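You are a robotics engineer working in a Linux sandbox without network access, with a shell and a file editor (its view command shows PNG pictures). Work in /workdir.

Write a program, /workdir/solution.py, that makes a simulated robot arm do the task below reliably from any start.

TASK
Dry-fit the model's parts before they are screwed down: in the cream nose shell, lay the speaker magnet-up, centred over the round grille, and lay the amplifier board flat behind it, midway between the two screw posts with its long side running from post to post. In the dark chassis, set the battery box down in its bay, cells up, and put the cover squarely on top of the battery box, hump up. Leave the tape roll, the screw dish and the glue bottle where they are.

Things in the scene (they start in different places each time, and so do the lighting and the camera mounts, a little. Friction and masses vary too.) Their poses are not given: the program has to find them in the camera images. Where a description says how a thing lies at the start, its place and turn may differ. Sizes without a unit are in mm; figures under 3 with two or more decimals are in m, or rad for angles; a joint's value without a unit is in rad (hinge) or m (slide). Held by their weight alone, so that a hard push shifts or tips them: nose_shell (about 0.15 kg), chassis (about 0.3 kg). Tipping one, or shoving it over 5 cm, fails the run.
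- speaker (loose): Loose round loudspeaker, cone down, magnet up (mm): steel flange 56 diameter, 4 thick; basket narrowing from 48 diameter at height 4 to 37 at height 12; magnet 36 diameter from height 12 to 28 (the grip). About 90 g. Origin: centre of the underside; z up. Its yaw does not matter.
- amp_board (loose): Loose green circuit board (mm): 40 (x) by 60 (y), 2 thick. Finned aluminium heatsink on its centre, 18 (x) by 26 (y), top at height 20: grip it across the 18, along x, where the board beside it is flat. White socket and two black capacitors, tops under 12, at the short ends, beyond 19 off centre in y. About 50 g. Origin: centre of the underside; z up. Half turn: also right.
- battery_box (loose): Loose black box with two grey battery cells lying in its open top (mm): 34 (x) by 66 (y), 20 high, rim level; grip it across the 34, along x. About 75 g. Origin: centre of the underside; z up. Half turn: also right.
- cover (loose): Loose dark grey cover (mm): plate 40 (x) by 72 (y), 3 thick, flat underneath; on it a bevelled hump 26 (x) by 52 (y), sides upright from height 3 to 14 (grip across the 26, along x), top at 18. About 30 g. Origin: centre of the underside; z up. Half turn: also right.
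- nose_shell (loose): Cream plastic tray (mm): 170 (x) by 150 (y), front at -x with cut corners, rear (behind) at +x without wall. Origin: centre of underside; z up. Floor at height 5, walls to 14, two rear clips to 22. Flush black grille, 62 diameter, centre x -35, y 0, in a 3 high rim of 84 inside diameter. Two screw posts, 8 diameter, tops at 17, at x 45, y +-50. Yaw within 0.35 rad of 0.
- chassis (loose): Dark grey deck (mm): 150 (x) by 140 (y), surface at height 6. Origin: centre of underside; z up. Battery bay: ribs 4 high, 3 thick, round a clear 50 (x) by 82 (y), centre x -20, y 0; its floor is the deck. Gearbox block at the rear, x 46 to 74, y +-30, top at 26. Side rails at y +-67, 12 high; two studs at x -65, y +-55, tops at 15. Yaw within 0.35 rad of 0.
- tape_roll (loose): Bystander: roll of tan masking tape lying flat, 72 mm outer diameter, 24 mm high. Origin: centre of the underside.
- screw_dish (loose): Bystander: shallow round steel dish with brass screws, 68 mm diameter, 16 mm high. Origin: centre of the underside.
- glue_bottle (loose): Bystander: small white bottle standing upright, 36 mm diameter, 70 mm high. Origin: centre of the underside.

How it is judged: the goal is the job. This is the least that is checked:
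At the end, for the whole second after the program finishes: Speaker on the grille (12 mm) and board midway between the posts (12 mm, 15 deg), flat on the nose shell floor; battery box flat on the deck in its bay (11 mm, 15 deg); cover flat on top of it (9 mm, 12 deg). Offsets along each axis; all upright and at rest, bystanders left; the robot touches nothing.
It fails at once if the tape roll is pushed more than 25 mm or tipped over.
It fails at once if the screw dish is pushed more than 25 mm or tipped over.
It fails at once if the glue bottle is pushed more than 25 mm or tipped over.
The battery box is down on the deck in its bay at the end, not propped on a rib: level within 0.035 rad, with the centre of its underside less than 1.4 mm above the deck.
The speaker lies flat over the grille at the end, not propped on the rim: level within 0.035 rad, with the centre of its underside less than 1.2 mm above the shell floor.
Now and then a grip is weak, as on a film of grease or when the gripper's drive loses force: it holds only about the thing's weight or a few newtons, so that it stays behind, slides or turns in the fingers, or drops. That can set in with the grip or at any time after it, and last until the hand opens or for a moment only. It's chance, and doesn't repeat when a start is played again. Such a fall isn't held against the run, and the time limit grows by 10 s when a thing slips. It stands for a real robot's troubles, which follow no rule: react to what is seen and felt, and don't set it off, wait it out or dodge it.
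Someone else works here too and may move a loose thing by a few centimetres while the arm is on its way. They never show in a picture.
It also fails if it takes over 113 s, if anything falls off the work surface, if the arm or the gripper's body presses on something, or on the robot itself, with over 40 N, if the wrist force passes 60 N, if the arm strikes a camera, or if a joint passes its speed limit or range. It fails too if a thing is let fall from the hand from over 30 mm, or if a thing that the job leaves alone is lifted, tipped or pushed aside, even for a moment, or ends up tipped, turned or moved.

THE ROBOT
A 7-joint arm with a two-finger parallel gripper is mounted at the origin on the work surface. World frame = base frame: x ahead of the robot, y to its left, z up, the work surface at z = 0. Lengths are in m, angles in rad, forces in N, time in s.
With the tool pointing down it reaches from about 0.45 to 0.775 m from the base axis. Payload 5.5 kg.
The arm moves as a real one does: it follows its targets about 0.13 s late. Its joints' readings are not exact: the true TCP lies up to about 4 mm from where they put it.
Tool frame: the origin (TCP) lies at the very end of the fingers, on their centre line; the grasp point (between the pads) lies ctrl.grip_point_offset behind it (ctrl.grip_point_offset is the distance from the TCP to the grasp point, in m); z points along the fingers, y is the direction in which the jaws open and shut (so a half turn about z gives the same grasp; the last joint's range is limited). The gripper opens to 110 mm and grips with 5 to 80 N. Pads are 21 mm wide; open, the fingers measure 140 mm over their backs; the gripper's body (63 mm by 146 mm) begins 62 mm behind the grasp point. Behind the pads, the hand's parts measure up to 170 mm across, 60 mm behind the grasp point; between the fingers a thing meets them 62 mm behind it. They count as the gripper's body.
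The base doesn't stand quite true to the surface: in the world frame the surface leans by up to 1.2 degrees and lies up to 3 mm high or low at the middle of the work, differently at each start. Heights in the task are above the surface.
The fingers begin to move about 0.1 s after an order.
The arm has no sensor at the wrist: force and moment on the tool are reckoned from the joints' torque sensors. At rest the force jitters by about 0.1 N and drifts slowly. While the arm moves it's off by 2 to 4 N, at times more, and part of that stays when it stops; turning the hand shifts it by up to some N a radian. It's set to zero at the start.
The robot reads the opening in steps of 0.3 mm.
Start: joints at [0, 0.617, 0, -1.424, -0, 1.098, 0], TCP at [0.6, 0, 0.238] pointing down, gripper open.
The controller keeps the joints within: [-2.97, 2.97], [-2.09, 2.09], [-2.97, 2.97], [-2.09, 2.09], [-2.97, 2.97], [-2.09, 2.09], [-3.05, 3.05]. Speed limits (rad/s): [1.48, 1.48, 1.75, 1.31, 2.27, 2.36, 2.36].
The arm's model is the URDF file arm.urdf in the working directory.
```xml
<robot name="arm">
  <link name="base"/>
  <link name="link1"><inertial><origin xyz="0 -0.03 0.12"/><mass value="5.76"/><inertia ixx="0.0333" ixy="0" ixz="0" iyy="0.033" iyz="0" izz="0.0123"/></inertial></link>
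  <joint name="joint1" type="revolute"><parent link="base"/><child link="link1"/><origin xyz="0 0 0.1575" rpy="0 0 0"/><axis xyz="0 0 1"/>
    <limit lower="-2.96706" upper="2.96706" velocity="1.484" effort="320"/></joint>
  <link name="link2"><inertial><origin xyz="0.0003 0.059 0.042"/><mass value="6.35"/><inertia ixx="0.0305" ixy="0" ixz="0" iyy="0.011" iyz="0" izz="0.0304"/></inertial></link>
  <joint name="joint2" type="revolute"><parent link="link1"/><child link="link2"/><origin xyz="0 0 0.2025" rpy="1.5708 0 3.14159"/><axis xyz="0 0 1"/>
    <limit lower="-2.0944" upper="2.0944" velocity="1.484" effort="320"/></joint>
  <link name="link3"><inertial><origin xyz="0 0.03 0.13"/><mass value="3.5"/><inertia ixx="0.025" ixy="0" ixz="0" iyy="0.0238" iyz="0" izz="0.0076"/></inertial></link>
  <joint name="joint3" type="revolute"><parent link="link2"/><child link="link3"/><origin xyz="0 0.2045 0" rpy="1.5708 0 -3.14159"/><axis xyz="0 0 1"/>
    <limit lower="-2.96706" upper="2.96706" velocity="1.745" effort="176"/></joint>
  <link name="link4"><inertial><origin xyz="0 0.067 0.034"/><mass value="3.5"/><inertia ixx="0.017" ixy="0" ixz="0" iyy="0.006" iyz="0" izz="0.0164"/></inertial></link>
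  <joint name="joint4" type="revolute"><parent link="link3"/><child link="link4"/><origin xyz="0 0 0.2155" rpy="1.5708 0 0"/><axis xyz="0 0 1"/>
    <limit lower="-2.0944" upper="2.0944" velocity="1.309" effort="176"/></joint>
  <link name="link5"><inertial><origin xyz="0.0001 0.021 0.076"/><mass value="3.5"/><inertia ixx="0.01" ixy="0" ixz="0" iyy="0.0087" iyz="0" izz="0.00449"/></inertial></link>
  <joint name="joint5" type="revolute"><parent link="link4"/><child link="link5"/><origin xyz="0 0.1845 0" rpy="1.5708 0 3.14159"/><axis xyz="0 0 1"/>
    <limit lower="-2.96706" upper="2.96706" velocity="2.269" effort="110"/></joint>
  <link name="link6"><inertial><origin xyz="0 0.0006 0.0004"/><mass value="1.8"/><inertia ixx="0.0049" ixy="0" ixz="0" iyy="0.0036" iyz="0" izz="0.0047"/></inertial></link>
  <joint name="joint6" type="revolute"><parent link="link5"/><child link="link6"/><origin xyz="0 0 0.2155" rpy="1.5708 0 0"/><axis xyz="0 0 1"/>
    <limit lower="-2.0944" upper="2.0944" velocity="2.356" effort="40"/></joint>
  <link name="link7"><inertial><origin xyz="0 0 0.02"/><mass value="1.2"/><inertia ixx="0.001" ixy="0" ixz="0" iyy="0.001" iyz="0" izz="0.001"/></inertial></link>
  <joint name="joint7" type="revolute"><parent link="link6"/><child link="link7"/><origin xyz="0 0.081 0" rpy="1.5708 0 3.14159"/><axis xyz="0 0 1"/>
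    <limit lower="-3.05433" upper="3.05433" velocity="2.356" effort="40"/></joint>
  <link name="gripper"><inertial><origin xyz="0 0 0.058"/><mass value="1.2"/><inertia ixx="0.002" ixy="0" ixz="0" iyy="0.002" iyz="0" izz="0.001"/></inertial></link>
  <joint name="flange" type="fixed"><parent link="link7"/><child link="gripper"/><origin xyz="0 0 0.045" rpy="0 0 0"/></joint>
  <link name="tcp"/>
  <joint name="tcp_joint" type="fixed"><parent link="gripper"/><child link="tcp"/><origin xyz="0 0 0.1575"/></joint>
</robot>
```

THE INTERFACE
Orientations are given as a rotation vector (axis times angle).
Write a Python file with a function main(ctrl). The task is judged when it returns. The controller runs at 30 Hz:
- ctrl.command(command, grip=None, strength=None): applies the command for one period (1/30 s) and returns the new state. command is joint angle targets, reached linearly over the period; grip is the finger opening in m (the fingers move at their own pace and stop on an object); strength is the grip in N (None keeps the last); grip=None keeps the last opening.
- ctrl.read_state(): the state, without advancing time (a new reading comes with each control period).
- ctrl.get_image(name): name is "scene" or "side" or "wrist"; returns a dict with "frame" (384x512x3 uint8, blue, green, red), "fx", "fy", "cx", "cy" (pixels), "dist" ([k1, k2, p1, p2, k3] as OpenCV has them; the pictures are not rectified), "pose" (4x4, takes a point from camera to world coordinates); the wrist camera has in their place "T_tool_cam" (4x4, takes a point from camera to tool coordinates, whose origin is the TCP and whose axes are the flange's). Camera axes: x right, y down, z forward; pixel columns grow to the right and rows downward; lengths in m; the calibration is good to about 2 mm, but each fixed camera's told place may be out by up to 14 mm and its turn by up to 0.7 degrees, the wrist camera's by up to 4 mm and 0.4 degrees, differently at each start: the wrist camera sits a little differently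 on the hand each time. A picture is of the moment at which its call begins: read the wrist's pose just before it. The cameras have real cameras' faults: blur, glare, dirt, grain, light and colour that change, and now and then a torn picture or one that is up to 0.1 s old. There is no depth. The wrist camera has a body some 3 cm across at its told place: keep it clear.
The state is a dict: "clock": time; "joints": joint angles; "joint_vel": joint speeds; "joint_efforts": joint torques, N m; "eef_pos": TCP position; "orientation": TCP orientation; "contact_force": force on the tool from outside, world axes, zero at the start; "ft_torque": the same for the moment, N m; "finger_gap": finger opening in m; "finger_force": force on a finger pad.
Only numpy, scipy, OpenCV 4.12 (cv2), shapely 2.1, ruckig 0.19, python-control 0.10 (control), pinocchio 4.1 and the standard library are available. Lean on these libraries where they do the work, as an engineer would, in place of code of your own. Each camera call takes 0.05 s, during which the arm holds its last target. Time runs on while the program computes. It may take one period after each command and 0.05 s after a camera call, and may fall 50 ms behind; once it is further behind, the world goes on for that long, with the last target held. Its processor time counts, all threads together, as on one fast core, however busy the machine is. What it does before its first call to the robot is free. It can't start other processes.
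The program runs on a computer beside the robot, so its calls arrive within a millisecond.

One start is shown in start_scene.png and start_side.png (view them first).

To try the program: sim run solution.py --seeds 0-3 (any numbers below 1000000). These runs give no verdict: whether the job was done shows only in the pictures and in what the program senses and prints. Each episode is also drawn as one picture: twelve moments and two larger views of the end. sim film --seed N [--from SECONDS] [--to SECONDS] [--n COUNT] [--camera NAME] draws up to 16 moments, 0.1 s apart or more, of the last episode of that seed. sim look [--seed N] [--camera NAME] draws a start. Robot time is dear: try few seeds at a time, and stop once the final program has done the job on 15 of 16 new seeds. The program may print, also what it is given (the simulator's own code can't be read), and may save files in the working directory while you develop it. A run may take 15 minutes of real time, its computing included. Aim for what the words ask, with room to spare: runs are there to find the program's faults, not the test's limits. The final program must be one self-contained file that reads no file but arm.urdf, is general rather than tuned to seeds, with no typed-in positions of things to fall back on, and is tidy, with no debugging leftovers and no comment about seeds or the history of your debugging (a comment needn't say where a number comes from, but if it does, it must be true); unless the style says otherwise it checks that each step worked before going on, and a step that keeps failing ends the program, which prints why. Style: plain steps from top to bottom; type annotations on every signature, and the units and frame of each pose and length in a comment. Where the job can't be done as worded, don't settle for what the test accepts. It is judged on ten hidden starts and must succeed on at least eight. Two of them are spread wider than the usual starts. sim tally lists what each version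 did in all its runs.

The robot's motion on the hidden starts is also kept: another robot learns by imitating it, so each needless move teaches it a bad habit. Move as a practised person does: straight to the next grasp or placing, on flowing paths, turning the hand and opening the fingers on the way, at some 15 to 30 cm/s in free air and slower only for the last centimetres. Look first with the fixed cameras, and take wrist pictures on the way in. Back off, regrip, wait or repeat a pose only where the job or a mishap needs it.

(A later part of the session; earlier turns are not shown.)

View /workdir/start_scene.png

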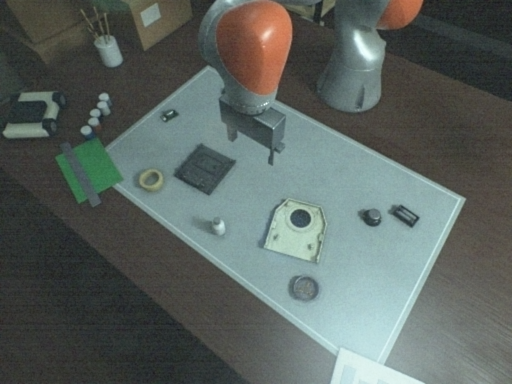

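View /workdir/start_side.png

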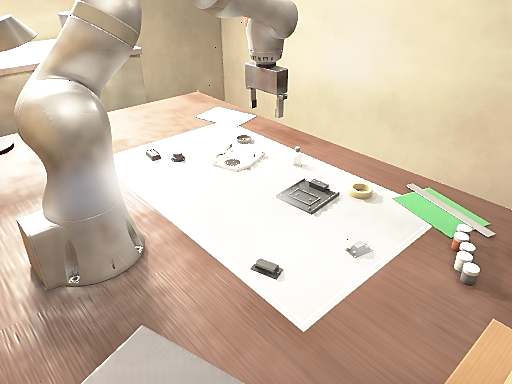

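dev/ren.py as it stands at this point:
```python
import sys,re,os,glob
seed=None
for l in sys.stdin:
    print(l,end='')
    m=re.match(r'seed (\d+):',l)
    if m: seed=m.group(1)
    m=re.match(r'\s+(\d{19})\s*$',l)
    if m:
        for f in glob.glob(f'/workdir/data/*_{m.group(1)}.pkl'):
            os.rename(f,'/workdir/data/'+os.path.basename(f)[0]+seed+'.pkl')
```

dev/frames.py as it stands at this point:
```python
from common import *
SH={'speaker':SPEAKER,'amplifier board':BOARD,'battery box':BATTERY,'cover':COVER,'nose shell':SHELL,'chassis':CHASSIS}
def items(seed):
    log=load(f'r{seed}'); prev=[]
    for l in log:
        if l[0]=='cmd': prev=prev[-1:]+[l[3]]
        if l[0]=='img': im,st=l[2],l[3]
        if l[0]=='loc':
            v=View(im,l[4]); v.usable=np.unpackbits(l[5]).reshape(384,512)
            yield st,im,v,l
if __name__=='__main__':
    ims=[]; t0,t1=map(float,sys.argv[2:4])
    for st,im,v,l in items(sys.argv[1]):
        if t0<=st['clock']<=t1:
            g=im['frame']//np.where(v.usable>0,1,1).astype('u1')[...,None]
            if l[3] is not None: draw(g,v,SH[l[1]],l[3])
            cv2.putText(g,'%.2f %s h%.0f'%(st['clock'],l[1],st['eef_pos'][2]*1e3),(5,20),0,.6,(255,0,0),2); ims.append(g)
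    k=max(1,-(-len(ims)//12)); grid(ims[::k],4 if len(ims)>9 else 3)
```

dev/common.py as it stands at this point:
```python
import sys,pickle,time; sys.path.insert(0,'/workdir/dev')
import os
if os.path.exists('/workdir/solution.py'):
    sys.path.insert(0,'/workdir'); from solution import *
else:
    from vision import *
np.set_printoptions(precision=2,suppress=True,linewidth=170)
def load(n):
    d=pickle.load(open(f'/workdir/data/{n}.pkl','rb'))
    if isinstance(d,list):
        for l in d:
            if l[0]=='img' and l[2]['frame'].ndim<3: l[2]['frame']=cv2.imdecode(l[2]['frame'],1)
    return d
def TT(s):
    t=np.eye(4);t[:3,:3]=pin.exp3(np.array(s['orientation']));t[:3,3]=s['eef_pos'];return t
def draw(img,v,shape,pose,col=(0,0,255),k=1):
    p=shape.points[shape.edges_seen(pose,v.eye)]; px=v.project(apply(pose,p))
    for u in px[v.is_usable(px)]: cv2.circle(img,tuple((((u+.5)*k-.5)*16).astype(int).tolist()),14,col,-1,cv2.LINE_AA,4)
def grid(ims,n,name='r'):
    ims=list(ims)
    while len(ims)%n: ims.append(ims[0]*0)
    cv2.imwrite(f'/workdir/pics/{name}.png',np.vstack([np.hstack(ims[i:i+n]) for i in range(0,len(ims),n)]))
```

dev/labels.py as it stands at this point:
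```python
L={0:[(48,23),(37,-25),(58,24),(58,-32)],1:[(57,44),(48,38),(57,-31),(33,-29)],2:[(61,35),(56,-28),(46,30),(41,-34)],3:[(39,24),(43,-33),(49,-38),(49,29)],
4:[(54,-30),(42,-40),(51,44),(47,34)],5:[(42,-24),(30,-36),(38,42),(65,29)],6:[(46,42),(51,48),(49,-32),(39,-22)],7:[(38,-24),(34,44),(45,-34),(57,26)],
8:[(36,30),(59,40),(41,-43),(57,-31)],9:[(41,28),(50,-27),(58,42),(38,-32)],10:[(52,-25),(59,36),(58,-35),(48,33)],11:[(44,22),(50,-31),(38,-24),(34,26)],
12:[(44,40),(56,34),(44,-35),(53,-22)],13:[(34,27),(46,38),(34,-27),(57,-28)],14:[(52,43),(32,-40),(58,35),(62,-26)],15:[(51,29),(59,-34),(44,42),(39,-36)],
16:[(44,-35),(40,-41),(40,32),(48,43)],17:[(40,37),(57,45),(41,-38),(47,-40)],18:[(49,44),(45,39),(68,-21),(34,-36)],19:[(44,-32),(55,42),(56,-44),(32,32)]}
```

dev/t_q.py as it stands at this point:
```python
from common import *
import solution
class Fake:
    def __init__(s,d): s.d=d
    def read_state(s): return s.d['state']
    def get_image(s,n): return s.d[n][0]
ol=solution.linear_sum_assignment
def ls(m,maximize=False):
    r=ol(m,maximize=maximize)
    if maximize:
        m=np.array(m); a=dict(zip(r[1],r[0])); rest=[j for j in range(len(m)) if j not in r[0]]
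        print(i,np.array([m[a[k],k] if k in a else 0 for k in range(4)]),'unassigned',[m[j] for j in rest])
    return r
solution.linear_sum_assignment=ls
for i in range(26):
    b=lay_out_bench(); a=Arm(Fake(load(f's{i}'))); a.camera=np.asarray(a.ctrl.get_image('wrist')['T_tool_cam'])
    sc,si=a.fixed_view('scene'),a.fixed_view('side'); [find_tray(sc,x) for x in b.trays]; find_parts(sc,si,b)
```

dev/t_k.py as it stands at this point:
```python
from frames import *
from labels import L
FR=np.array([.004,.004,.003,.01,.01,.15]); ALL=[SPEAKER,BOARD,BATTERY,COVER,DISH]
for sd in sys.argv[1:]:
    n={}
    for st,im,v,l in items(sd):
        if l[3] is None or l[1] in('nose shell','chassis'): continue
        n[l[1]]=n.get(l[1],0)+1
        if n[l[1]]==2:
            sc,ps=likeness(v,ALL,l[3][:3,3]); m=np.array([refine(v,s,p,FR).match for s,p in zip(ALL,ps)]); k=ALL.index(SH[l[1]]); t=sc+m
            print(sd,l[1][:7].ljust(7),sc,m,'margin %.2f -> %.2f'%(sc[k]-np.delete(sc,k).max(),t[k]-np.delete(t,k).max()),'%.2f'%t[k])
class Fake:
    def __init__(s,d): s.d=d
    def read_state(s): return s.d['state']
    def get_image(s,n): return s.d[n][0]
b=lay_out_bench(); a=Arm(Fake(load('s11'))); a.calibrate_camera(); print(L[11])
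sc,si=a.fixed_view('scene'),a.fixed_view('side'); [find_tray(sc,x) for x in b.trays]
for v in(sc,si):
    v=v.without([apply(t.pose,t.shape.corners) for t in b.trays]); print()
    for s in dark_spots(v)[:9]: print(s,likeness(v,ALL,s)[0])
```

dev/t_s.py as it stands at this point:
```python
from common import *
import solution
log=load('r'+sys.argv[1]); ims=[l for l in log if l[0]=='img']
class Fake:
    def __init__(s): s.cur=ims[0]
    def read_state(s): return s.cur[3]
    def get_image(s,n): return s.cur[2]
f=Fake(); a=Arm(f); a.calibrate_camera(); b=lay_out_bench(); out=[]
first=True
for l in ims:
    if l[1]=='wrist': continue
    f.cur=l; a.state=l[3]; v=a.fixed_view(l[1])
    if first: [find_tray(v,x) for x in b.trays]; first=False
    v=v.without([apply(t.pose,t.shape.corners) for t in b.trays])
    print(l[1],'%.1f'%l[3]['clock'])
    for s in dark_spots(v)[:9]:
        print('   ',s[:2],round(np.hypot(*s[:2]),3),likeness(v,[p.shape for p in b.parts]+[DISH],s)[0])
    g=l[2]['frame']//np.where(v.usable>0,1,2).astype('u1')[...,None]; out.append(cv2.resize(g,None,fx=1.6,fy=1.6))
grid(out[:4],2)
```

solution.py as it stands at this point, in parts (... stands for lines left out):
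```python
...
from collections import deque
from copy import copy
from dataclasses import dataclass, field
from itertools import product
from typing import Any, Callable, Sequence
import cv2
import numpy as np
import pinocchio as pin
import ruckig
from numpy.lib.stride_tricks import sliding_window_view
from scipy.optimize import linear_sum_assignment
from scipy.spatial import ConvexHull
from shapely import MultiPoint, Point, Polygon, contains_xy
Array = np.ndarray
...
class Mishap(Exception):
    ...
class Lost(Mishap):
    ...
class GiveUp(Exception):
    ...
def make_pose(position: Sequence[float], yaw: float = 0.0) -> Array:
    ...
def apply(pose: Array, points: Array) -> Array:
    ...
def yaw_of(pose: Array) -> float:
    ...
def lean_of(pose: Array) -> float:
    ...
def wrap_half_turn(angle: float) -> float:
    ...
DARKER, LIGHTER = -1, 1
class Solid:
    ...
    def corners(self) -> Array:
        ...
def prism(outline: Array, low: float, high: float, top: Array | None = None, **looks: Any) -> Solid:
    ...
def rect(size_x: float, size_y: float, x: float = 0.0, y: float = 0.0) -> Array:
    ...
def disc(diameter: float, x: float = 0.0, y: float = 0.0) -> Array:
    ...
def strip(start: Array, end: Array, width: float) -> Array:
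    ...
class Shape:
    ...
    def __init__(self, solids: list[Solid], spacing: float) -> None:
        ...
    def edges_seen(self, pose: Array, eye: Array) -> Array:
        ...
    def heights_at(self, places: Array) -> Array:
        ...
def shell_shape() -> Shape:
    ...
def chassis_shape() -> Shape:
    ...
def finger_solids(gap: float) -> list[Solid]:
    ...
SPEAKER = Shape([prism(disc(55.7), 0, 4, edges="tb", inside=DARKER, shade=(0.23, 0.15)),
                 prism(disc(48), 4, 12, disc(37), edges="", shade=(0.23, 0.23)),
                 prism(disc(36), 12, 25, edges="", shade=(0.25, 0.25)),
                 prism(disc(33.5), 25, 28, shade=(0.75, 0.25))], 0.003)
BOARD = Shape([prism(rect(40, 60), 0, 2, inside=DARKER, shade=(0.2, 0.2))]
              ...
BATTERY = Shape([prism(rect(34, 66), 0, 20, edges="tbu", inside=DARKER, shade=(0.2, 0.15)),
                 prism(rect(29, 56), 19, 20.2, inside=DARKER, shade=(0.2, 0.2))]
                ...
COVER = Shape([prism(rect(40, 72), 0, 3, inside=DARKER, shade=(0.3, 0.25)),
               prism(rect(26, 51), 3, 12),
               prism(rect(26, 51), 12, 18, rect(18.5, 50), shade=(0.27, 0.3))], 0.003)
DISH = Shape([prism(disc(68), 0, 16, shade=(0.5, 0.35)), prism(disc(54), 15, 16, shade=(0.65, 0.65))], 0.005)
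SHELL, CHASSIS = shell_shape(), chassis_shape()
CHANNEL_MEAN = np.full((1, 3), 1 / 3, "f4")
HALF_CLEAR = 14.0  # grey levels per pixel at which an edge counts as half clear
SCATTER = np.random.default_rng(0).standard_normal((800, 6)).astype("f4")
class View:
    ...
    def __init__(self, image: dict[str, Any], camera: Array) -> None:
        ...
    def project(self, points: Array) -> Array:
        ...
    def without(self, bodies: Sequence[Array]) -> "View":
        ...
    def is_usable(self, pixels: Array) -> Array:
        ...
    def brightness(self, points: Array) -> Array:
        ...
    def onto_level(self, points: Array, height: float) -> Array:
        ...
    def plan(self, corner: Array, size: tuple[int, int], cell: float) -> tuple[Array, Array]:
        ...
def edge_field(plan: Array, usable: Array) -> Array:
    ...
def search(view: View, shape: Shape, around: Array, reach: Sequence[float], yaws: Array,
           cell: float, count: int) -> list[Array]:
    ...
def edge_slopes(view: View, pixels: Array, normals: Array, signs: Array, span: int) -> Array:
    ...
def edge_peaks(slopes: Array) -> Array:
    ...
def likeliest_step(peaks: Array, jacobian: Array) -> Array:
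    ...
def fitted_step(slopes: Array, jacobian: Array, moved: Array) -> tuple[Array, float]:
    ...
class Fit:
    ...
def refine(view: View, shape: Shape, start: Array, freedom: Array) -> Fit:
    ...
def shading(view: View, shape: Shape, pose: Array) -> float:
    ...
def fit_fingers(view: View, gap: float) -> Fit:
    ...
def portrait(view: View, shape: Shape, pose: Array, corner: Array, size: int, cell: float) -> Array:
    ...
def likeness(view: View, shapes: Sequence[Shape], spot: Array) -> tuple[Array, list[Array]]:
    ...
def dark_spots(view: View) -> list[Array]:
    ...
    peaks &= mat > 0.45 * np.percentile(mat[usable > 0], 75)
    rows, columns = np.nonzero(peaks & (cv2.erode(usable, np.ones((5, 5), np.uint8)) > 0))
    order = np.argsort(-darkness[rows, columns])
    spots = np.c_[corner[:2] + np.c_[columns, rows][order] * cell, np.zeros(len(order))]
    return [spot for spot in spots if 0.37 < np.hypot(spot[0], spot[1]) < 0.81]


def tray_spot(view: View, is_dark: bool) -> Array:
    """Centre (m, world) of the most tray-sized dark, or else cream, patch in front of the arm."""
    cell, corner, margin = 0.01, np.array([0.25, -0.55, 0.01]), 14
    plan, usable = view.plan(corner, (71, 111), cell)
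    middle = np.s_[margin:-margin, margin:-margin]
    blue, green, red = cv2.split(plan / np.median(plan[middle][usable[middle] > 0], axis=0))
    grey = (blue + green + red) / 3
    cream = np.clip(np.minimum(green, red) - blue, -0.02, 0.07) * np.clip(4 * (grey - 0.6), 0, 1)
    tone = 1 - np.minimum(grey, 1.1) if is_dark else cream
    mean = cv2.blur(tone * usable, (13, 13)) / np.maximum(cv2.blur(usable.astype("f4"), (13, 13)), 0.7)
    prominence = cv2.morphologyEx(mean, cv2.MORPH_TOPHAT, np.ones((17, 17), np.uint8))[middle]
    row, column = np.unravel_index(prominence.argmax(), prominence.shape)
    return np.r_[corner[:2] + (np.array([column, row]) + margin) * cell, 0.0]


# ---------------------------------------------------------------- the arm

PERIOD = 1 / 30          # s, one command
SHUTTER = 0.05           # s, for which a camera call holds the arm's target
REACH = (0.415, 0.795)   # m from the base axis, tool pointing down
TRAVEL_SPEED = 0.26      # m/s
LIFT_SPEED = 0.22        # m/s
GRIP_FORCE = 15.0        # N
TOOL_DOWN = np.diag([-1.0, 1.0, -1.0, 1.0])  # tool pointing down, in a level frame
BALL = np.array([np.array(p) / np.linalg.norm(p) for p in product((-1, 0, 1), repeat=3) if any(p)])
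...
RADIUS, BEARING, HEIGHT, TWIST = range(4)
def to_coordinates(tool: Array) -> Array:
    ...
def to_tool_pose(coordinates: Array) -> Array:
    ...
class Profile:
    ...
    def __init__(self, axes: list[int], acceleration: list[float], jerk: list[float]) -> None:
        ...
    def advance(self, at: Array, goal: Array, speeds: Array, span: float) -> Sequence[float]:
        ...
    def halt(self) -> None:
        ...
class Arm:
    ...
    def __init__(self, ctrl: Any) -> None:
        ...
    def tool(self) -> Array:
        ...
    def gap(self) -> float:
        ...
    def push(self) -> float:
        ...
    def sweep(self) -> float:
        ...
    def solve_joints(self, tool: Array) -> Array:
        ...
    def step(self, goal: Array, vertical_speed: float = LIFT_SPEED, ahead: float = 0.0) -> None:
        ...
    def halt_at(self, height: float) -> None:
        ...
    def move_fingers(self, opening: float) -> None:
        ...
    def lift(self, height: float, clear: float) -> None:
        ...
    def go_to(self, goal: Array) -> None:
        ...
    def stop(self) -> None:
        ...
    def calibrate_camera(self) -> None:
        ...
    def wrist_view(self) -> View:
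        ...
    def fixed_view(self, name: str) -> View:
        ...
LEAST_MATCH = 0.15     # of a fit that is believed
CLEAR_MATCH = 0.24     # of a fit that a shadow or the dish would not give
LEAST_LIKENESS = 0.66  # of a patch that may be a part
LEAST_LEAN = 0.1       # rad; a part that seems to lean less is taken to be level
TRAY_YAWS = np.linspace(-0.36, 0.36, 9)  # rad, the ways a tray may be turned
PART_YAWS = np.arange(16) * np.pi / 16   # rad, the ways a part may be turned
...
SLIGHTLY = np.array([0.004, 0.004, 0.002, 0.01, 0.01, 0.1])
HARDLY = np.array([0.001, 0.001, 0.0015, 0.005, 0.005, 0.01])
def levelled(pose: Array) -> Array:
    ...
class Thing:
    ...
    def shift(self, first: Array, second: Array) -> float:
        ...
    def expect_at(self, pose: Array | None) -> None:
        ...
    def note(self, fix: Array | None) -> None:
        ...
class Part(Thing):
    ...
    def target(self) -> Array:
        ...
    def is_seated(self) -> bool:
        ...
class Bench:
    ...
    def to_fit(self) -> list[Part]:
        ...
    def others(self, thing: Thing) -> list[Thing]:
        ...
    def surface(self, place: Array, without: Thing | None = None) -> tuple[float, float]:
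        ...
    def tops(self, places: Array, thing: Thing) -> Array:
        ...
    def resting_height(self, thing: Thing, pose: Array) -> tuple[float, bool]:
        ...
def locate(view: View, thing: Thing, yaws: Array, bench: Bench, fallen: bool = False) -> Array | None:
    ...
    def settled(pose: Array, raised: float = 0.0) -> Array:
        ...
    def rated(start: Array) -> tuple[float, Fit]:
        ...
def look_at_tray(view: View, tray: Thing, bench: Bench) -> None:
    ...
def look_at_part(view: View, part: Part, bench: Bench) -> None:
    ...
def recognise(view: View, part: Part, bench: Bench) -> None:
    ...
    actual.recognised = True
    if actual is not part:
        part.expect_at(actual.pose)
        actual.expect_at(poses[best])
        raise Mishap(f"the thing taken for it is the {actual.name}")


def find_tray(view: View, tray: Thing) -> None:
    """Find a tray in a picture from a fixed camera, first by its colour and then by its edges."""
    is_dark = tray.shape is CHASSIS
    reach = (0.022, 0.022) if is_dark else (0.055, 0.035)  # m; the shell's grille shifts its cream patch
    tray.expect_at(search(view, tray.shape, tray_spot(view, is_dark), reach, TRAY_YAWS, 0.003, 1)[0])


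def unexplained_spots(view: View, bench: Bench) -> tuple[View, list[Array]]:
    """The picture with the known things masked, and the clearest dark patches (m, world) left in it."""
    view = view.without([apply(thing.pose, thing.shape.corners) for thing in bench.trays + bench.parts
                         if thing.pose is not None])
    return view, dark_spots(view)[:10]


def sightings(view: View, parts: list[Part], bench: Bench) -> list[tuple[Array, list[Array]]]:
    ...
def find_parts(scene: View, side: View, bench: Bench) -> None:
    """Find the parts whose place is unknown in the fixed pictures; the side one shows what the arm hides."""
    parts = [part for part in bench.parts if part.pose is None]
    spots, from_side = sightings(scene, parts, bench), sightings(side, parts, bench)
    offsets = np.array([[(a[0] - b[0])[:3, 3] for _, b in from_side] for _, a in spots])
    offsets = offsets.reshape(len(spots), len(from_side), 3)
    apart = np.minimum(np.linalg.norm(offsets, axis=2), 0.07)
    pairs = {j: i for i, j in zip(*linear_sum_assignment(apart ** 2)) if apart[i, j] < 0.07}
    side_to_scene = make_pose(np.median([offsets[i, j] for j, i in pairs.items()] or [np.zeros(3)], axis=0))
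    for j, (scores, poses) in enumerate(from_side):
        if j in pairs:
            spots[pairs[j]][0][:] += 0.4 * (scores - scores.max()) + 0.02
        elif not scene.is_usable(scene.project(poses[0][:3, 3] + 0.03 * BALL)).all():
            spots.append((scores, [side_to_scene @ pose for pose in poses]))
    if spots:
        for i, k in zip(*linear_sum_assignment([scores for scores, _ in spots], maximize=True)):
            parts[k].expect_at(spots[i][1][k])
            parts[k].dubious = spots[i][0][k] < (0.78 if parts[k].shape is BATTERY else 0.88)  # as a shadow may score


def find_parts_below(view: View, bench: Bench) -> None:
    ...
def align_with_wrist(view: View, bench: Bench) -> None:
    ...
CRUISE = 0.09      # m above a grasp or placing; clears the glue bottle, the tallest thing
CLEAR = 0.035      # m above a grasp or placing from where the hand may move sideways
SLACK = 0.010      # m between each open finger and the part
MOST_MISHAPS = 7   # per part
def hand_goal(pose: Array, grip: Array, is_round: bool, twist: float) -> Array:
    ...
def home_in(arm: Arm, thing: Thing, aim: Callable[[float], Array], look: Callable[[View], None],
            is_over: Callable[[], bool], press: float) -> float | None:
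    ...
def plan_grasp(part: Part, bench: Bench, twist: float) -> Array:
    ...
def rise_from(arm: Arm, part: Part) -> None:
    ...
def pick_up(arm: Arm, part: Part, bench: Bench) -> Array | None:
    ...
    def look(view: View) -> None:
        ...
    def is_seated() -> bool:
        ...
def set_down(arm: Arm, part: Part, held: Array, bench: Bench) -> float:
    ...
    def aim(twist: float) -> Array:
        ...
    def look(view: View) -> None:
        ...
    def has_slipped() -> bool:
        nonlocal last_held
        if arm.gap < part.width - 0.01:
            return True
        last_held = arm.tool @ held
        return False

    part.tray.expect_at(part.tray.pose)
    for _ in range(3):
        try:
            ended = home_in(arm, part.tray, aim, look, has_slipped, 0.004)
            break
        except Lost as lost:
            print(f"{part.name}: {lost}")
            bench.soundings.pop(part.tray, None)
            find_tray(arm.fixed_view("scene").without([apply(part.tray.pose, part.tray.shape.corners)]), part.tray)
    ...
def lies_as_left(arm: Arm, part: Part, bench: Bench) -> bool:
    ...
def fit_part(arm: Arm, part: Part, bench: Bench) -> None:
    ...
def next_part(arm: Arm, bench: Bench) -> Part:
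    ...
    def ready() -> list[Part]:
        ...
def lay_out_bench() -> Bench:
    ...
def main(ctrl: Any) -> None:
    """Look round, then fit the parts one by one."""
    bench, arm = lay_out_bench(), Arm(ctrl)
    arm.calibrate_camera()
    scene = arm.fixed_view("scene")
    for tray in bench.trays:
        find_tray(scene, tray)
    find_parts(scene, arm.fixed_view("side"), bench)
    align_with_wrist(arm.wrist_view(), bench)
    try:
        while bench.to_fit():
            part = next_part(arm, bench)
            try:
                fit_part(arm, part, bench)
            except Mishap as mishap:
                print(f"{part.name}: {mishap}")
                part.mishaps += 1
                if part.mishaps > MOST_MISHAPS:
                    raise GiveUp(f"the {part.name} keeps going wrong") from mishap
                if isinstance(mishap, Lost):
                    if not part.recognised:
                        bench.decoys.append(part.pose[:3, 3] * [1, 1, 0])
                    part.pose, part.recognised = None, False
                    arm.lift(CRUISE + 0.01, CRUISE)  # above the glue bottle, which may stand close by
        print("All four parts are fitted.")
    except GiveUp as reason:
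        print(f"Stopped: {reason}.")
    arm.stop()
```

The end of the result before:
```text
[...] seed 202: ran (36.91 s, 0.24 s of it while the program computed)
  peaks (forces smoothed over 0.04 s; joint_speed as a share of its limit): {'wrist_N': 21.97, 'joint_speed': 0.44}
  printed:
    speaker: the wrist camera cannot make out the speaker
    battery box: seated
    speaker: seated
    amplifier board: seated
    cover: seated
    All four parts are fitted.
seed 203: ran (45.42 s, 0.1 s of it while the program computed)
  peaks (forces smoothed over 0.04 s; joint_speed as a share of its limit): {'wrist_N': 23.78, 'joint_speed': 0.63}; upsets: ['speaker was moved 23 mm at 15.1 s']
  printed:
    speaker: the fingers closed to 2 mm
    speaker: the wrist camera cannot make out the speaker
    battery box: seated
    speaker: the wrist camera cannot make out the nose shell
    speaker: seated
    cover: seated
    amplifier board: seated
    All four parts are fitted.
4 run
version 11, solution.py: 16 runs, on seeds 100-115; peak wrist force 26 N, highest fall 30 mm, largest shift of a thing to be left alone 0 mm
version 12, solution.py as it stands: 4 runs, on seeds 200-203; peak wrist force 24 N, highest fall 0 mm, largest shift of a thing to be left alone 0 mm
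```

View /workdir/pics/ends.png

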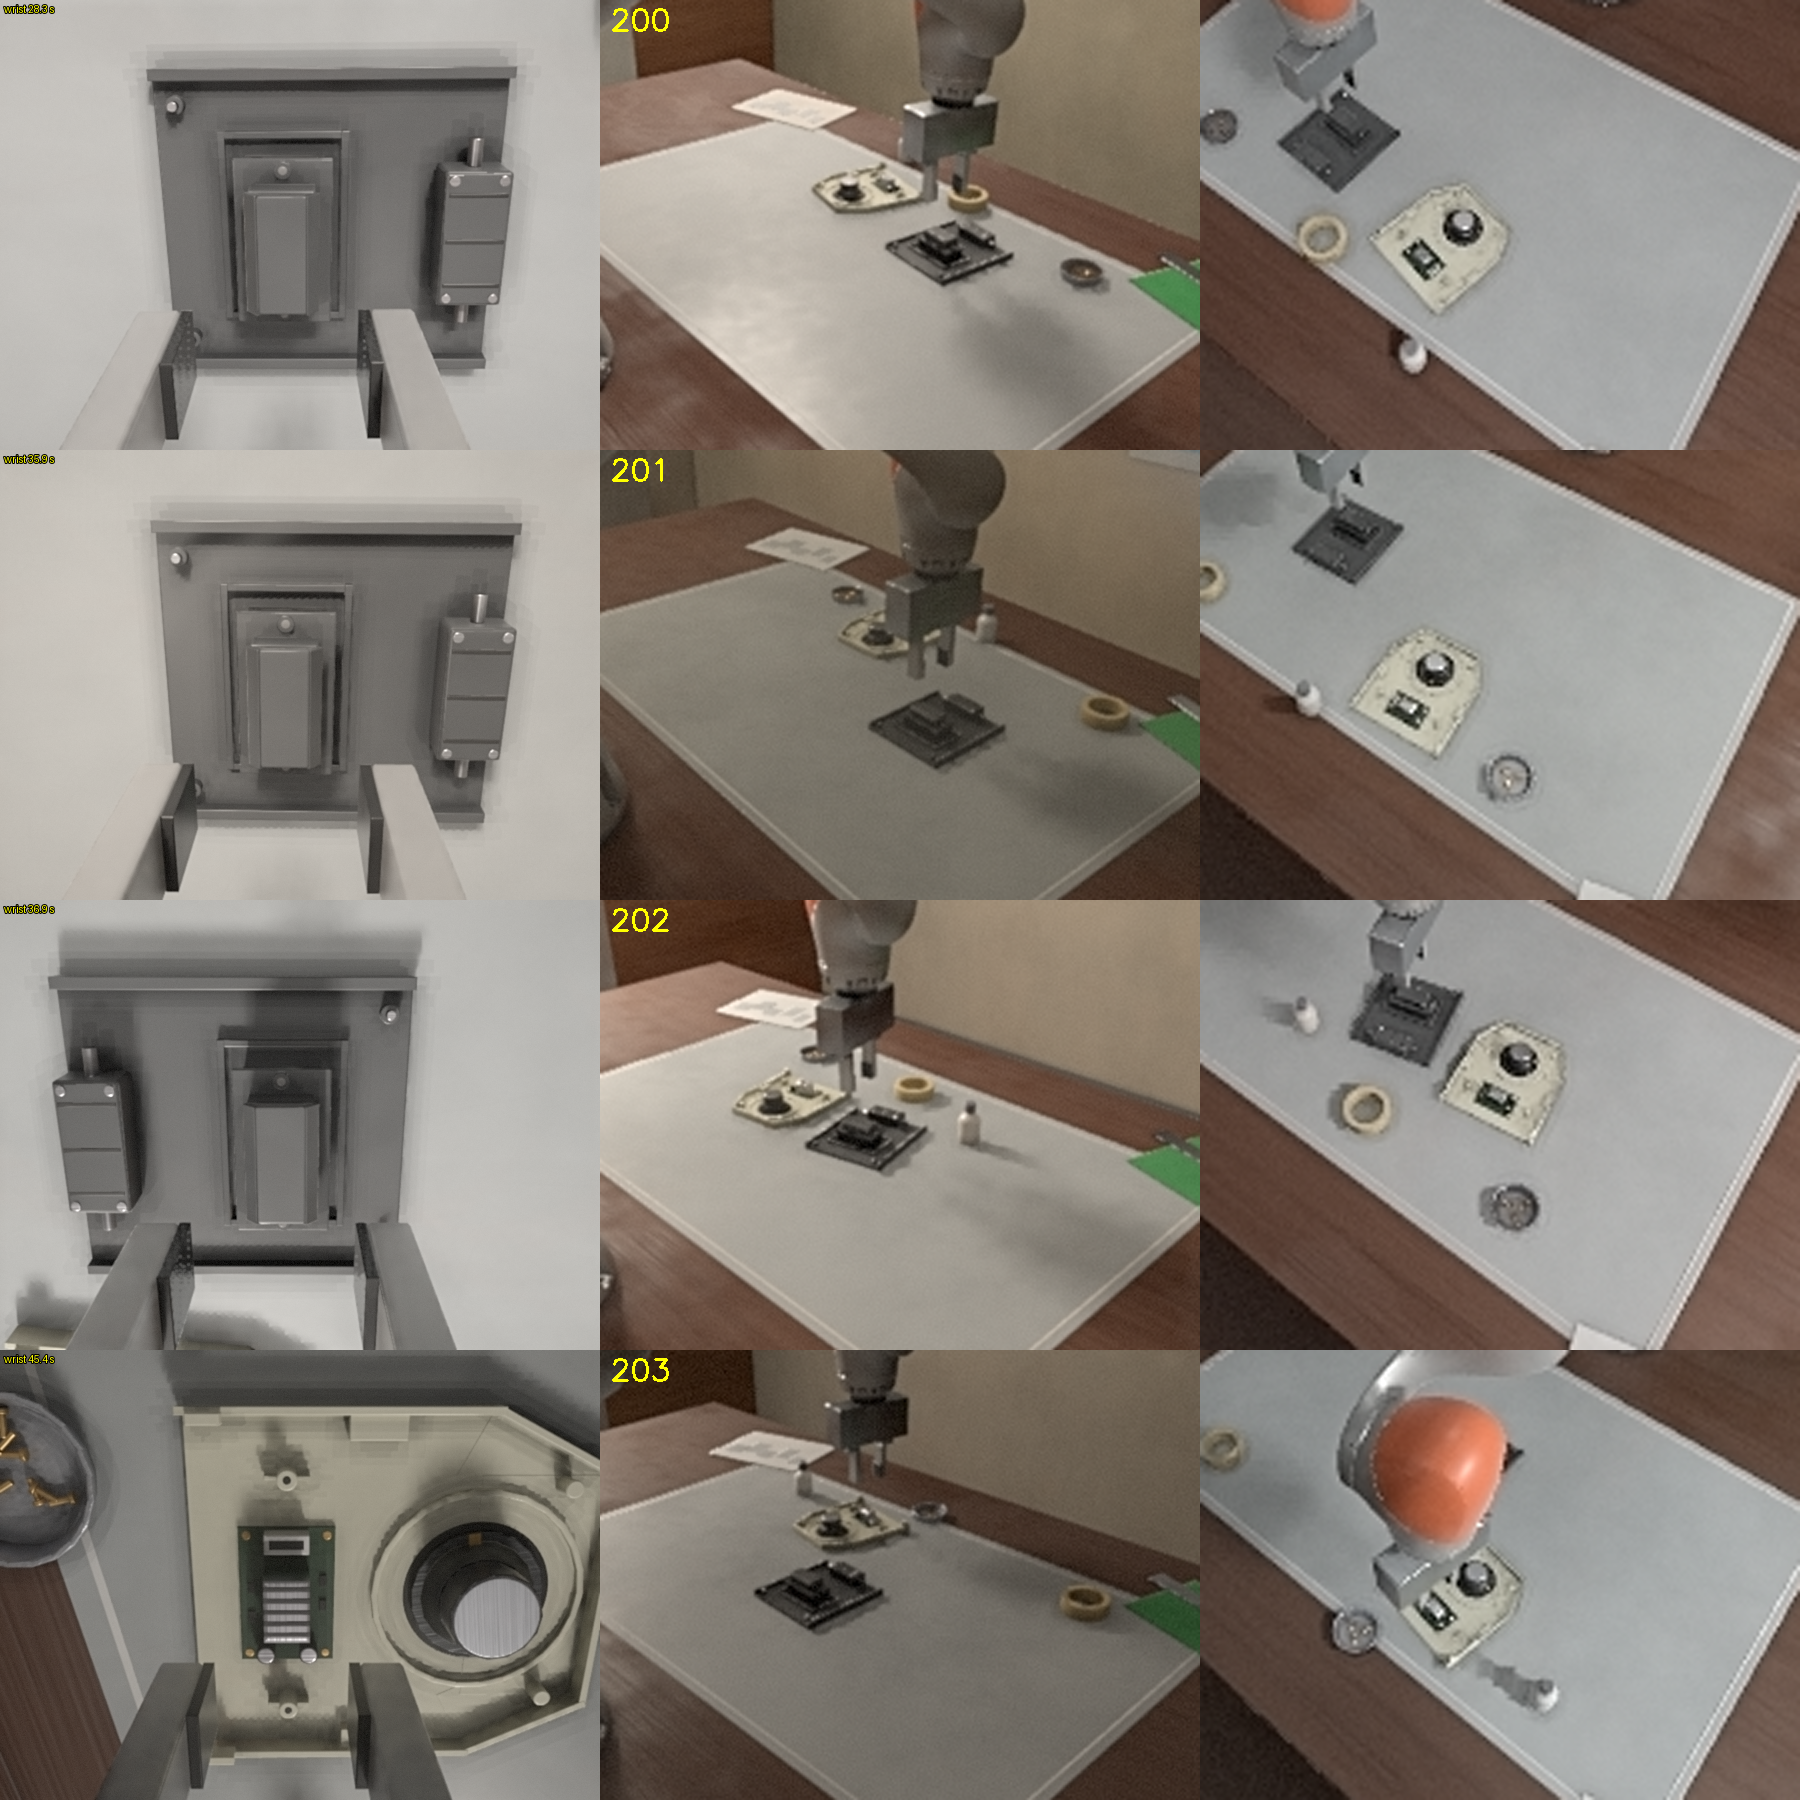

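```bash
cd /workdir && export OMP_NUM_THREADS=1 OPENBLAS_NUM_THREADS=1; cat dev/snap.py; sim run dev/snap.py --seeds 202,203 | python3 dev/ren.py; cat > dev/t_v.py <<'E'
from frames import *
class Fake:
    def __init__(s,d): s.d=d
    def read_state(s): return s.d['state']
    def get_image(s,n): return s.d[n][0]
ims=[]
for i in map(int,sys.argv[1:]):
    b=lay_out_bench(); a=Arm(Fake(load(f's{i}'))); a.calibrate_camera(); sc=a.fixed_view('scene'); si=a.fixed_view('side'); [find_tray(sc,x) for x in b.trays]
    print(i,tray_spot(sc,True),b.trays[0].pose[:2,3],tray_spot(sc,False),b.trays[1].pose[:2,3])
    for v in(sc,si):
        for s,p in sightings(v,b.parts,b): print('   ',s,p[0][:2,3])
        print()
    find_parts(sc,si,b); print([(p.pose[:2,3],p.dubious) if p.pose is not None else None for p in b.parts])
    for n,v in(('scene',sc),('side',si)):
        g=cv2.resize(a.ctrl.get_image(n)['frame'],None,fx=2,fy=2)
        for t in b.trays+b.parts:
            if t.pose is not None: draw(g,v,t.shape,t.pose,k=2)
        ims.append(g[100:700,100:1000])
grid(ims,2)
E
python3 dev/t_v.py 202 203
```

View /workdir/pics/r.png

```text
import pickle, time, os, numpy as np
def main(ctrl):
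    s=ctrl.read_state()
    d={'state':s,'off':ctrl.grip_point_offset}
    for n in ('scene','side','wrist'):
        d[n]=[ctrl.get_image(n) for _ in range(2)]
    np.set_printoptions(precision=4,suppress=True)
    k=str(time.time_ns())
    pickle.dump(d,open(f'/workdir/data/snap_{k}.pkl','wb'))
    print(k)
seed 202: ran (1.6 s)
  peaks (forces smoothed over 0.04 s; joint_speed as a share of its limit): {'wrist_N': 0.05, 'joint_speed': 0.0}
  printed:
    1799227266096625767
seed 203: ran (1.6 s)
  peaks (forces smoothed over 0.04 s; joint_speed as a share of its limit): {'wrist_N': 0.02, 'joint_speed': 0.0}
  printed:
    1799227265858549881
2 run
202 [ 0.58 -0.04  0.  ] [ 0.57 -0.04] [0.59 0.15 0.  ] [0.57 0.15]
    [0.67 0.7  0.83 0.78] [0.4  0.24]
    [0.88 0.98 0.76 0.9 ] [0.53 0.39]
    [0.7  0.72 0.67 0.82] [ 0.51 -0.26]
    [0.76 0.74 0.62 0.75] [ 0.68 -0.21]

    [0.8  0.85 0.82 0.95] [ 0.32 -0.37]
    [0.93 0.82 0.66 0.84] [ 0.5  -0.24]
    [0.83 0.79 0.69 0.76] [0.41 0.27]
    [0.58 0.74 0.33 0.58] [0.78 0.07]
    [0.68 0.8  0.58 0.77] [0.55 0.43]
    [0.66 0.65 0.69 0.78] [ 0.69 -0.15]

[(array([ 0.68, -0.21]), np.True_), (array([0.53, 0.39]), np.False_), (array([0.4 , 0.24]), np.False_), (array([ 0.31, -0.41]), np.False_)]
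203 [ 0.52 -0.02  0.  ] [ 0.51 -0.02] [ 0.74 -0.35  0.  ] [ 0.76 -0.32]
    [0.87 0.94 0.7  0.9 ] [ 0.54 -0.44]
    [0.89 0.78 0.67 0.76] [0.67 0.13]
    [0.71 0.76 0.83 0.9 ] [0.48 0.38]
    [0.88 0.81 0.7  0.79] [0.44 0.2 ]

    [0.74 0.79 0.65 0.88] [0.48 0.4 ]
    [0.95 0.83 0.64 0.84] [0.44 0.22]
    [0.59 0.64 0.73 0.64] [ 0.44 -0.25]
    [0.82 1.03 0.67 0.85] [ 0.55 -0.42]
    [0.82 0.83 0.53 0.7 ] [0.69 0.16]

[(array([0.67, 0.13]), np.False_), (array([ 0.54, -0.44]), np.False_), (array([ 0.43, -0.26]), np.True_), (array([0.48, 0.39]), np.False_)]
```

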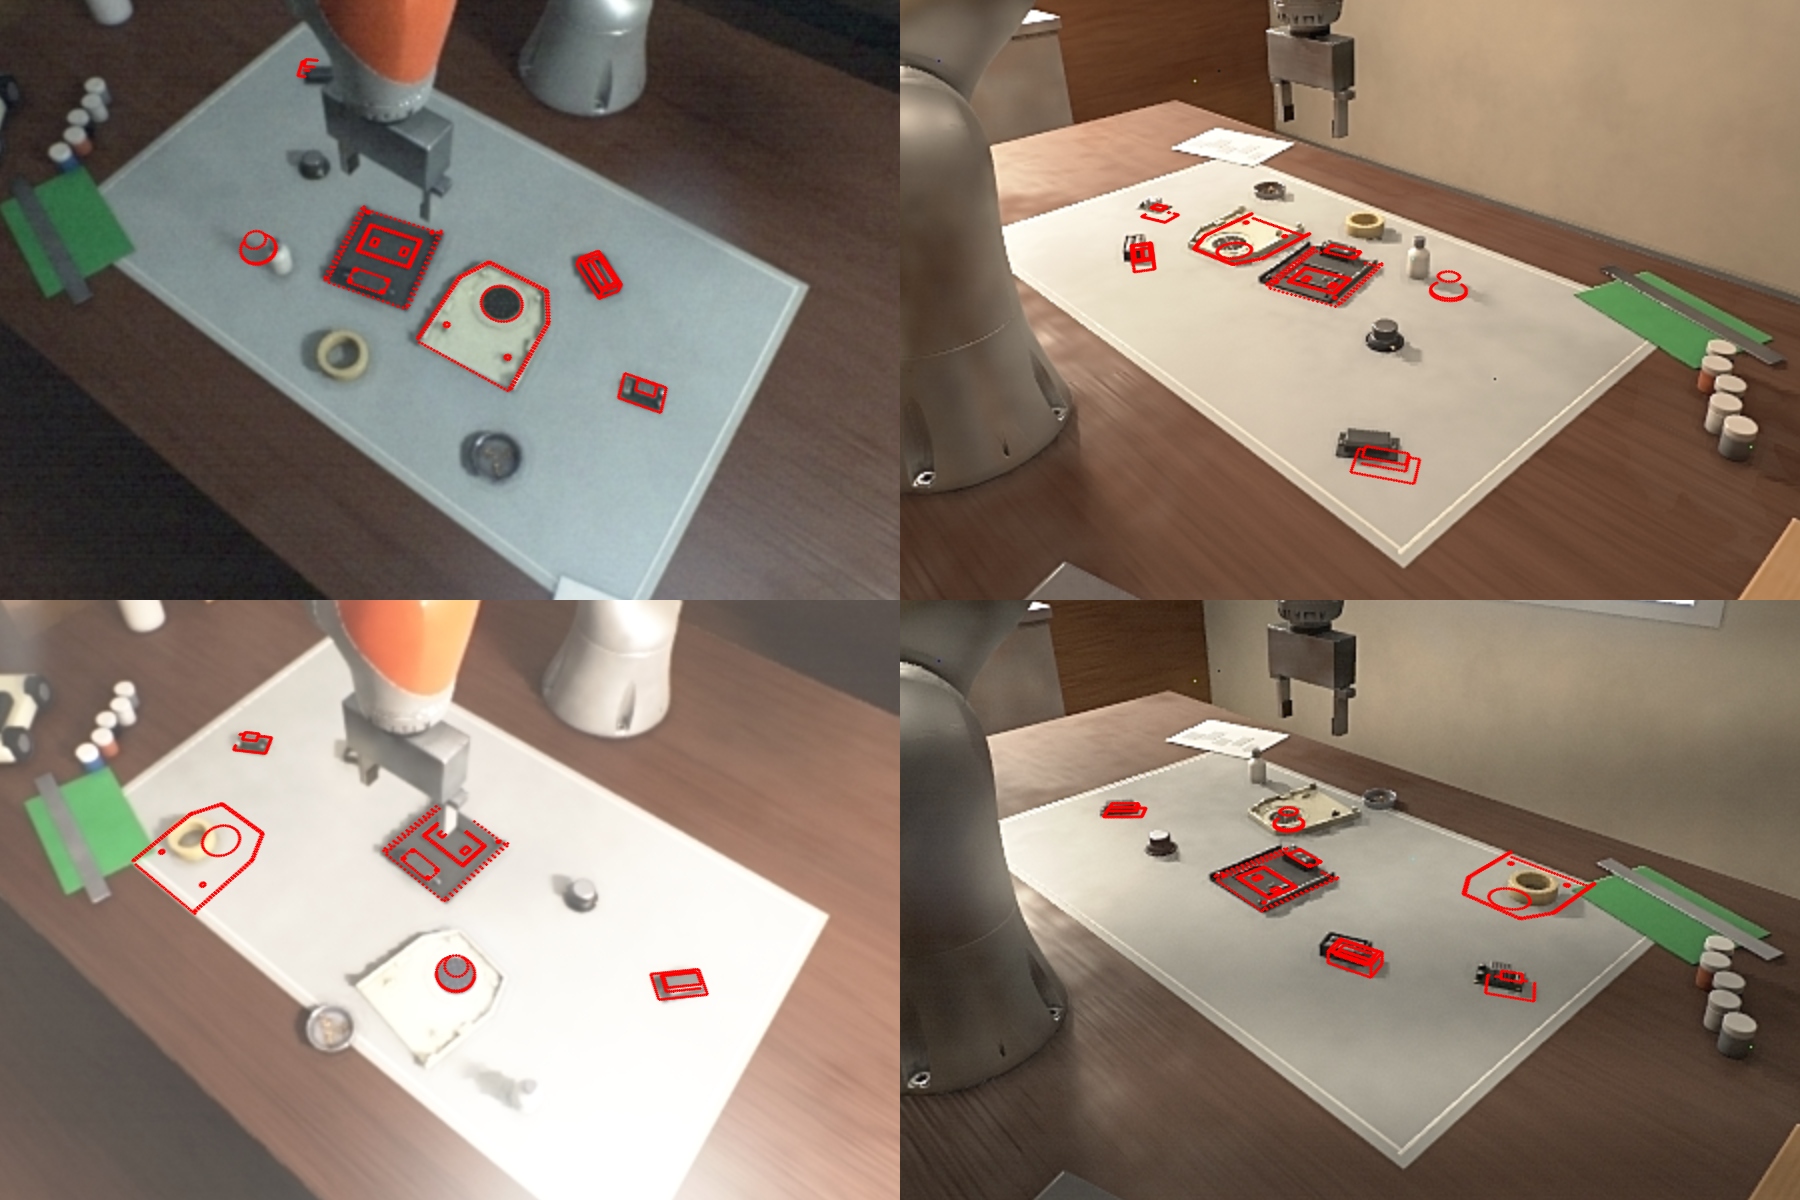

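```bash
cd /workdir && export OMP_NUM_THREADS=1 OPENBLAS_NUM_THREADS=1; cat > dev/t_x.py <<'E'
from frames import *
import glob,re,itertools
class Fake:
    def __init__(s,d): s.d=d
    def read_state(s): return s.d['state']
    def get_image(s,n): return s.d[n][0]
ids=sorted(int(re.findall(r'\d+',f)[0]) for f in glob.glob('data/s[0-9]*.pkl'))
FR=np.array([.004,.004,.001,.002,.002,.05])
for i in ids:
    b=lay_out_bench(); a=Arm(Fake(load(f's{i}'))); a.camera=np.asarray(a.ctrl.get_image('wrist')['T_tool_cam']); sc=a.fixed_view('scene'); [find_tray(sc,x) for x in b.trays]
    v=sc.without([apply(b.trays[0].pose,CHASSIS.corners)]); t=time.time()
    g=search(v,SHELL,np.array([.605,0,0]),(.21,.39),TRAY_YAWS,.003,1)[0]; t=time.time()-t
    F=[refine(v,SHELL,p,FR) for p in(b.trays[1].pose,g,g@make_pose([0,.0,0]) if 0 else search(v,SHELL,np.r_[dark_spots(v.without([apply(g,SHELL.corners)]))[0]]+[.035,0,0],(.03,.03),TRAY_YAWS,.003,1)[0])]
    print(i,'%d'%(np.linalg.norm((g-b.trays[1].pose)[:2,3])*1e3),['%.2f/%.2f'%(f.match,f.in_view) for f in F],'%.2f'%t)
E
python3 dev/t_x.py
```

```text
0 1 ['0.53/1.00', '0.53/1.00', '0.19/1.00'] 0.05
1 2 ['0.49/1.00', '0.49/1.00', '0.11/1.00'] 0.05
2 0 ['0.55/1.00', '0.54/1.00', '0.18/1.00'] 0.05
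3 2 ['0.51/0.77', '0.51/0.77', '0.12/0.83'] 0.04
4 2 ['0.56/1.00', '0.56/1.00', '0.12/1.00'] 0.05
5 2 ['0.44/0.63', '0.46/0.64', '0.16/0.90'] 0.05
6 0 ['0.55/1.00', '0.55/1.00', '0.13/1.00'] 0.04
7 1 ['0.52/0.93', '0.52/0.94', '0.12/0.85'] 0.05
8 2 ['0.53/0.91', '0.52/0.91', '0.09/1.00'] 0.04
9 2 ['0.47/1.00', '0.47/1.00', '0.10/1.00'] 0.04
10 1 ['0.55/1.00', '0.54/1.00', '0.15/1.00'] 0.04
11 2 ['0.55/1.00', '0.55/1.00', '0.12/1.00'] 0.04
12 0 ['0.53/1.00', '0.53/1.00', '0.13/1.00'] 0.04
13 0 ['0.45/0.85', '0.45/0.86', '0.13/1.00'] 0.04
14 2 ['0.52/1.00', '0.52/1.00', '0.16/1.00'] 0.04
15 1 ['0.48/1.00', '0.48/1.00', '0.22/1.00'] 0.05
16 1 ['0.42/1.00', '0.42/1.00', '0.17/0.81'] 0.05
17 1 ['0.48/1.00', '0.48/1.00', '0.22/1.00'] 0.05
18 1 ['0.49/1.00', '0.49/1.00', '0.24/1.00'] 0.05
19 1 ['0.45/0.86', '0.45/0.86', '0.12/1.00'] 0.05
20 2 ['0.49/1.00', '0.49/1.00', '0.09/1.00'] 0.05
21 1 ['0.44/0.94', '0.44/0.94', '0.13/1.00'] 0.06
22 1 ['0.50/1.00', '0.50/1.00', '0.14/1.00'] 0.06
23 2 ['0.49/1.00', '0.48/1.00', '0.19/1.00'] 0.05
24 1 ['0.46/1.00', '0.45/1.00', '0.23/1.00'] 0.05
25 1 ['0.48/0.96', '0.48/0.96', '0.12/0.94'] 0.06
26 2 ['0.51/1.00', '0.52/1.00', '0.11/1.00'] 0.06
27 1 ['0.42/1.00', '0.42/1.00', '0.14/1.00'] 0.06
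28 1 ['0.58/1.00', '0.58/1.00', '0.22/1.00'] 0.06
29 1 ['0.49/1.00', '0.49/1.00', '0.17/1.00'] 0.06
106 1 ['0.44/1.00', '0.44/1.00', '0.17/1.00'] 0.06
107 1 ['0.56/1.00', '0.56/1.00', '0.19/1.00'] 0.05
114 1 ['0.51/0.60', '0.51/0.61', '0.15/1.00'] 0.06
202 0 ['0.56/1.00', '0.56/1.00', '0.18/1.00'] 0.05
203 442 ['0.13/1.00', '0.41/1.00', '0.22/1.00'] 0.06
```

```bash
cd /workdir && export OMP_NUM_THREADS=1 OPENBLAS_NUM_THREADS=1; python3 - <<'E'
exec(open('dev/ed.py').read())
between('def tray_spot(','# ---------------------------------------------------------------- the arm','''def large_dark_spot(view: View) -> Array:
    """Centre (m, world) of the clearest tray-sized dark patch in front of the arm."""
    cell, corner, margin = 0.01, np.array([0.25, -0.55, 0.01]), 14
    plan, usable = view.plan(corner, (71, 111), cell)
    grey, middle = cv2.transform(plan, CHANNEL_MEAN), np.s_[margin:-margin, margin:-margin]
    darkness = 1 - np.minimum(grey / np.median(grey[middle][usable[middle] > 0]), 1.1)
    mean = cv2.blur(darkness * usable, (13, 13)) / np.maximum(cv2.blur(usable.astype("f4"), (13, 13)), 0.7)
    prominence = cv2.morphologyEx(mean, cv2.MORPH_TOPHAT, np.ones((17, 17), np.uint8))[middle]
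    row, column = np.unravel_index(prominence.argmax(), prominence.shape)
    return np.r_[corner[:2] + (np.array([column, row]) + margin) * cell, 0.0]


''')
between('def find_tray(','def unexplained_spots(','''def find_tray(view: View, tray: Thing, bench: Bench) -> None:
    """Find a tray in a picture from a fixed camera, away from the places already known or tried."""
    view = view.without([apply(known.pose, known.shape.corners) for known in bench.trays if known.pose is not None])
    if tray.shape is CHASSIS:  # its inner edges hardly show from afar
        around, reach = large_dark_spot(view), (0.022, 0.022)  # m, world
    else:
        around, reach = np.array([np.mean(REACH), 0.0, 0.0]), (0.21, 0.39)
    tray.expect_at(search(view, tray.shape, around, reach, TRAY_YAWS, 0.003, 1)[0])


''')
rep("find_tray(scene, tray)","find_tray(scene, tray, bench)")
rep('''find_tray(arm.fixed_view("scene").without([apply(part.tray.pose, part.tray.shape.corners)]), part.tray)''','''find_tray(arm.fixed_view("scene"), part.tray, bench)''')
rep('''            spots[pairs[j]][0][:] += 0.4 * (scores - scores.max()) + 0.02
''','''            from_scene = spots[pairs[j]][0]
            dazzle = max(from_scene.max() - scores.max(), 0.0)  # glare lowers all the side camera's scores
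            from_scene += 0.45 * (scores + dazzle - from_scene) + 0.02
''')
save()
E
sed -i 's/find_tray(sc,x)/find_tray(sc,x,b)/; s/find_tray(v,x)/find_tray(v,x,b)/' dev/*.py
cat > dev/t_q.py <<'E'
from common import *
import solution,glob,re,itertools
from labels import L
class Fake:
    def __init__(s,d): s.d=d
    def read_state(s): return s.d['state']
    def get_image(s,n): return s.d[n][0]
ol=solution.linear_sum_assignment; M={}
def ls(m,maximize=False):
    r=ol(m,maximize=maximize)
    if maximize:
        m=np.array(m); a=dict(zip(r[1],r[0]))
        tot=sorted((sum(m[p[k],k] for k in range(4)) for p in itertools.permutations(range(len(m)),4)),reverse=True)
        M['x']=(np.array([m[a[k],k] if k in a else 0 for k in range(4)]),'margin %.2f'%(tot[0]-tot[1]) if tot else '')
    return r
solution.linear_sum_assignment=ls
for i in sorted(int(re.findall(r'\d+',f)[0]) for f in glob.glob('data/s[0-9]*.pkl')):
    b=lay_out_bench(); a=Arm(Fake(load(f's{i}'))); a.camera=np.asarray(a.ctrl.get_image('wrist')['T_tool_cam'])
    sc,si=a.fixed_view('scene'),a.fixed_view('side'); [find_tray(sc,x,b) for x in b.trays]; find_parts(sc,si,b)
    print(i,*M['x'],[None if p.pose is None else int(np.linalg.norm(p.pose[:2,3]*100-l)) for p,l in zip(b.parts,L[i])] if i<20 else np.array([p.pose[:2,3] for p in b.parts]).ravel())
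E
python3 dev/t_q.py
```

```text
0 [0.92 0.96 0.76 1.  ] margin 0.15 [0, 1, 1, 0]
1 [0.93 1.01 0.93 0.94] margin 0.22 [1, 0, 1, 3]
2 [0.95 1.04 0.92 0.84] margin 0.08 [1, 1, 1, 2]
3 [0.92 1.03 0.73 0.98] margin 0.17 [1, 1, 1, 0]
4 [0.95 1.   0.78 0.97] margin 0.19 [1, 1, 0, 0]
5 [0.89 0.94 0.91 0.99] margin 0.13 [4, 3, 1, 1]
6 [0.88 0.75 0.92 0.84] margin 0.11 [1, 1, 0, 1]
7 [0.95 0.98 0.85 0.96] margin 0.15 [0, 0, 1, 1]
8 [0.92 0.95 0.93 1.  ] margin 0.13 [1, 1, 1, 1]
9 [0.92 0.99 0.9  0.95] margin 0.17 [1, 1, 1, 2]
10 [0.97 0.97 0.89 0.97] margin 0.18 [1, 1, 1, 1]
11 [0.92 0.96 0.   0.97]  [1, 0, None, 0]
12 [0.93 0.94 0.97 0.86] margin 0.11 [1, 1, 0, 1]
13 [0.95 1.05 0.71 1.  ] margin 0.11 [1, 0, 1, 0]
14 [0.98 0.93 0.95 1.01] margin 0.16 [1, 3, 0, 1]
15 [0.91 1.01 0.93 0.9 ] margin 0.13 [1, 0, 0, 1]
16 [0.95 0.91 0.98 0.98] margin 0.13 [1, 1, 0, 1]
17 [0.95 0.98 0.79 0.98] margin 0.22 [1, 0, 2, 1]
18 [0.95 0.9  0.81 0.89] margin 0.12 [0, 1, 1, 1]
19 [0.98 0.94 0.9  1.  ] margin 0.13 [1, 1, 2, 0]
20 [0.93 0.97 0.91 0.98] margin 0.15 [ 0.49  0.23  0.33 -0.32  0.35  0.29  0.47 -0.38]
21 [0.95 0.92 0.92 0.98] margin 0.19 [ 0.39  0.27  0.43 -0.22  0.51  0.38  0.57 -0.29]
22 [0.92 0.94 0.84 0.95] margin 0.09 [ 0.41 -0.22  0.46  0.31  0.52 -0.28  0.38  0.33]
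23 [0.95 1.01 0.88 1.  ] margin 0.18 [ 0.3  -0.32  0.49 -0.37  0.52  0.47  0.44  0.25]
24 [0.98 0.96 0.94 0.99] margin 0.20 [ 0.52 -0.44  0.32 -0.3   0.44  0.42  0.56  0.34]
25 [0.95 0.94 0.89 0.96] margin 0.11 [ 0.39 -0.43  0.54  0.3   0.32  0.33  0.57 -0.26]
26 [0.96 1.03 0.85 0.86] margin 0.09 [ 0.5   0.36  0.36  0.42  0.61 -0.37  0.46 -0.28]
27 [0.91 0.94 0.9  1.  ] margin 0.09 [ 0.51  0.27  0.39  0.38  0.43 -0.2   0.62 -0.26]
28 [0.95 0.96 0.85 0.9 ] margin 0.00 [ 0.53 -0.35  0.41 -0.31  0.5   0.49  0.71  0.27]
29 [0.94 0.91 0.95 0.98] margin 0.16 [ 0.58  0.26  0.41 -0.3   0.5  -0.41  0.45  0.25]
106 [0.95 1.   0.77 0.91] margin 0.01 [ 0.57  0.29  0.35  0.39  0.52 -0.34  0.42 -0.33]
107 [0.95 0.97 0.8  0.98] margin 0.02 [ 0.52 -0.37  0.37 -0.35  0.34  0.29  0.44  0.37]
114 [0.93 0.94 0.82 0.88] margin 0.10 [ 0.61 -0.37  0.42  0.34  0.36  0.43  0.38 -0.3 ]
202 [0.93 1.   0.78 0.95] margin 0.12 [ 0.49 -0.28  0.53  0.39  0.4   0.24  0.3  -0.41]
203 [0.93 1.   0.73 0.92] margin 0.21 [ 0.44  0.2   0.54 -0.44  0.44 -0.26  0.48  0.39]
```

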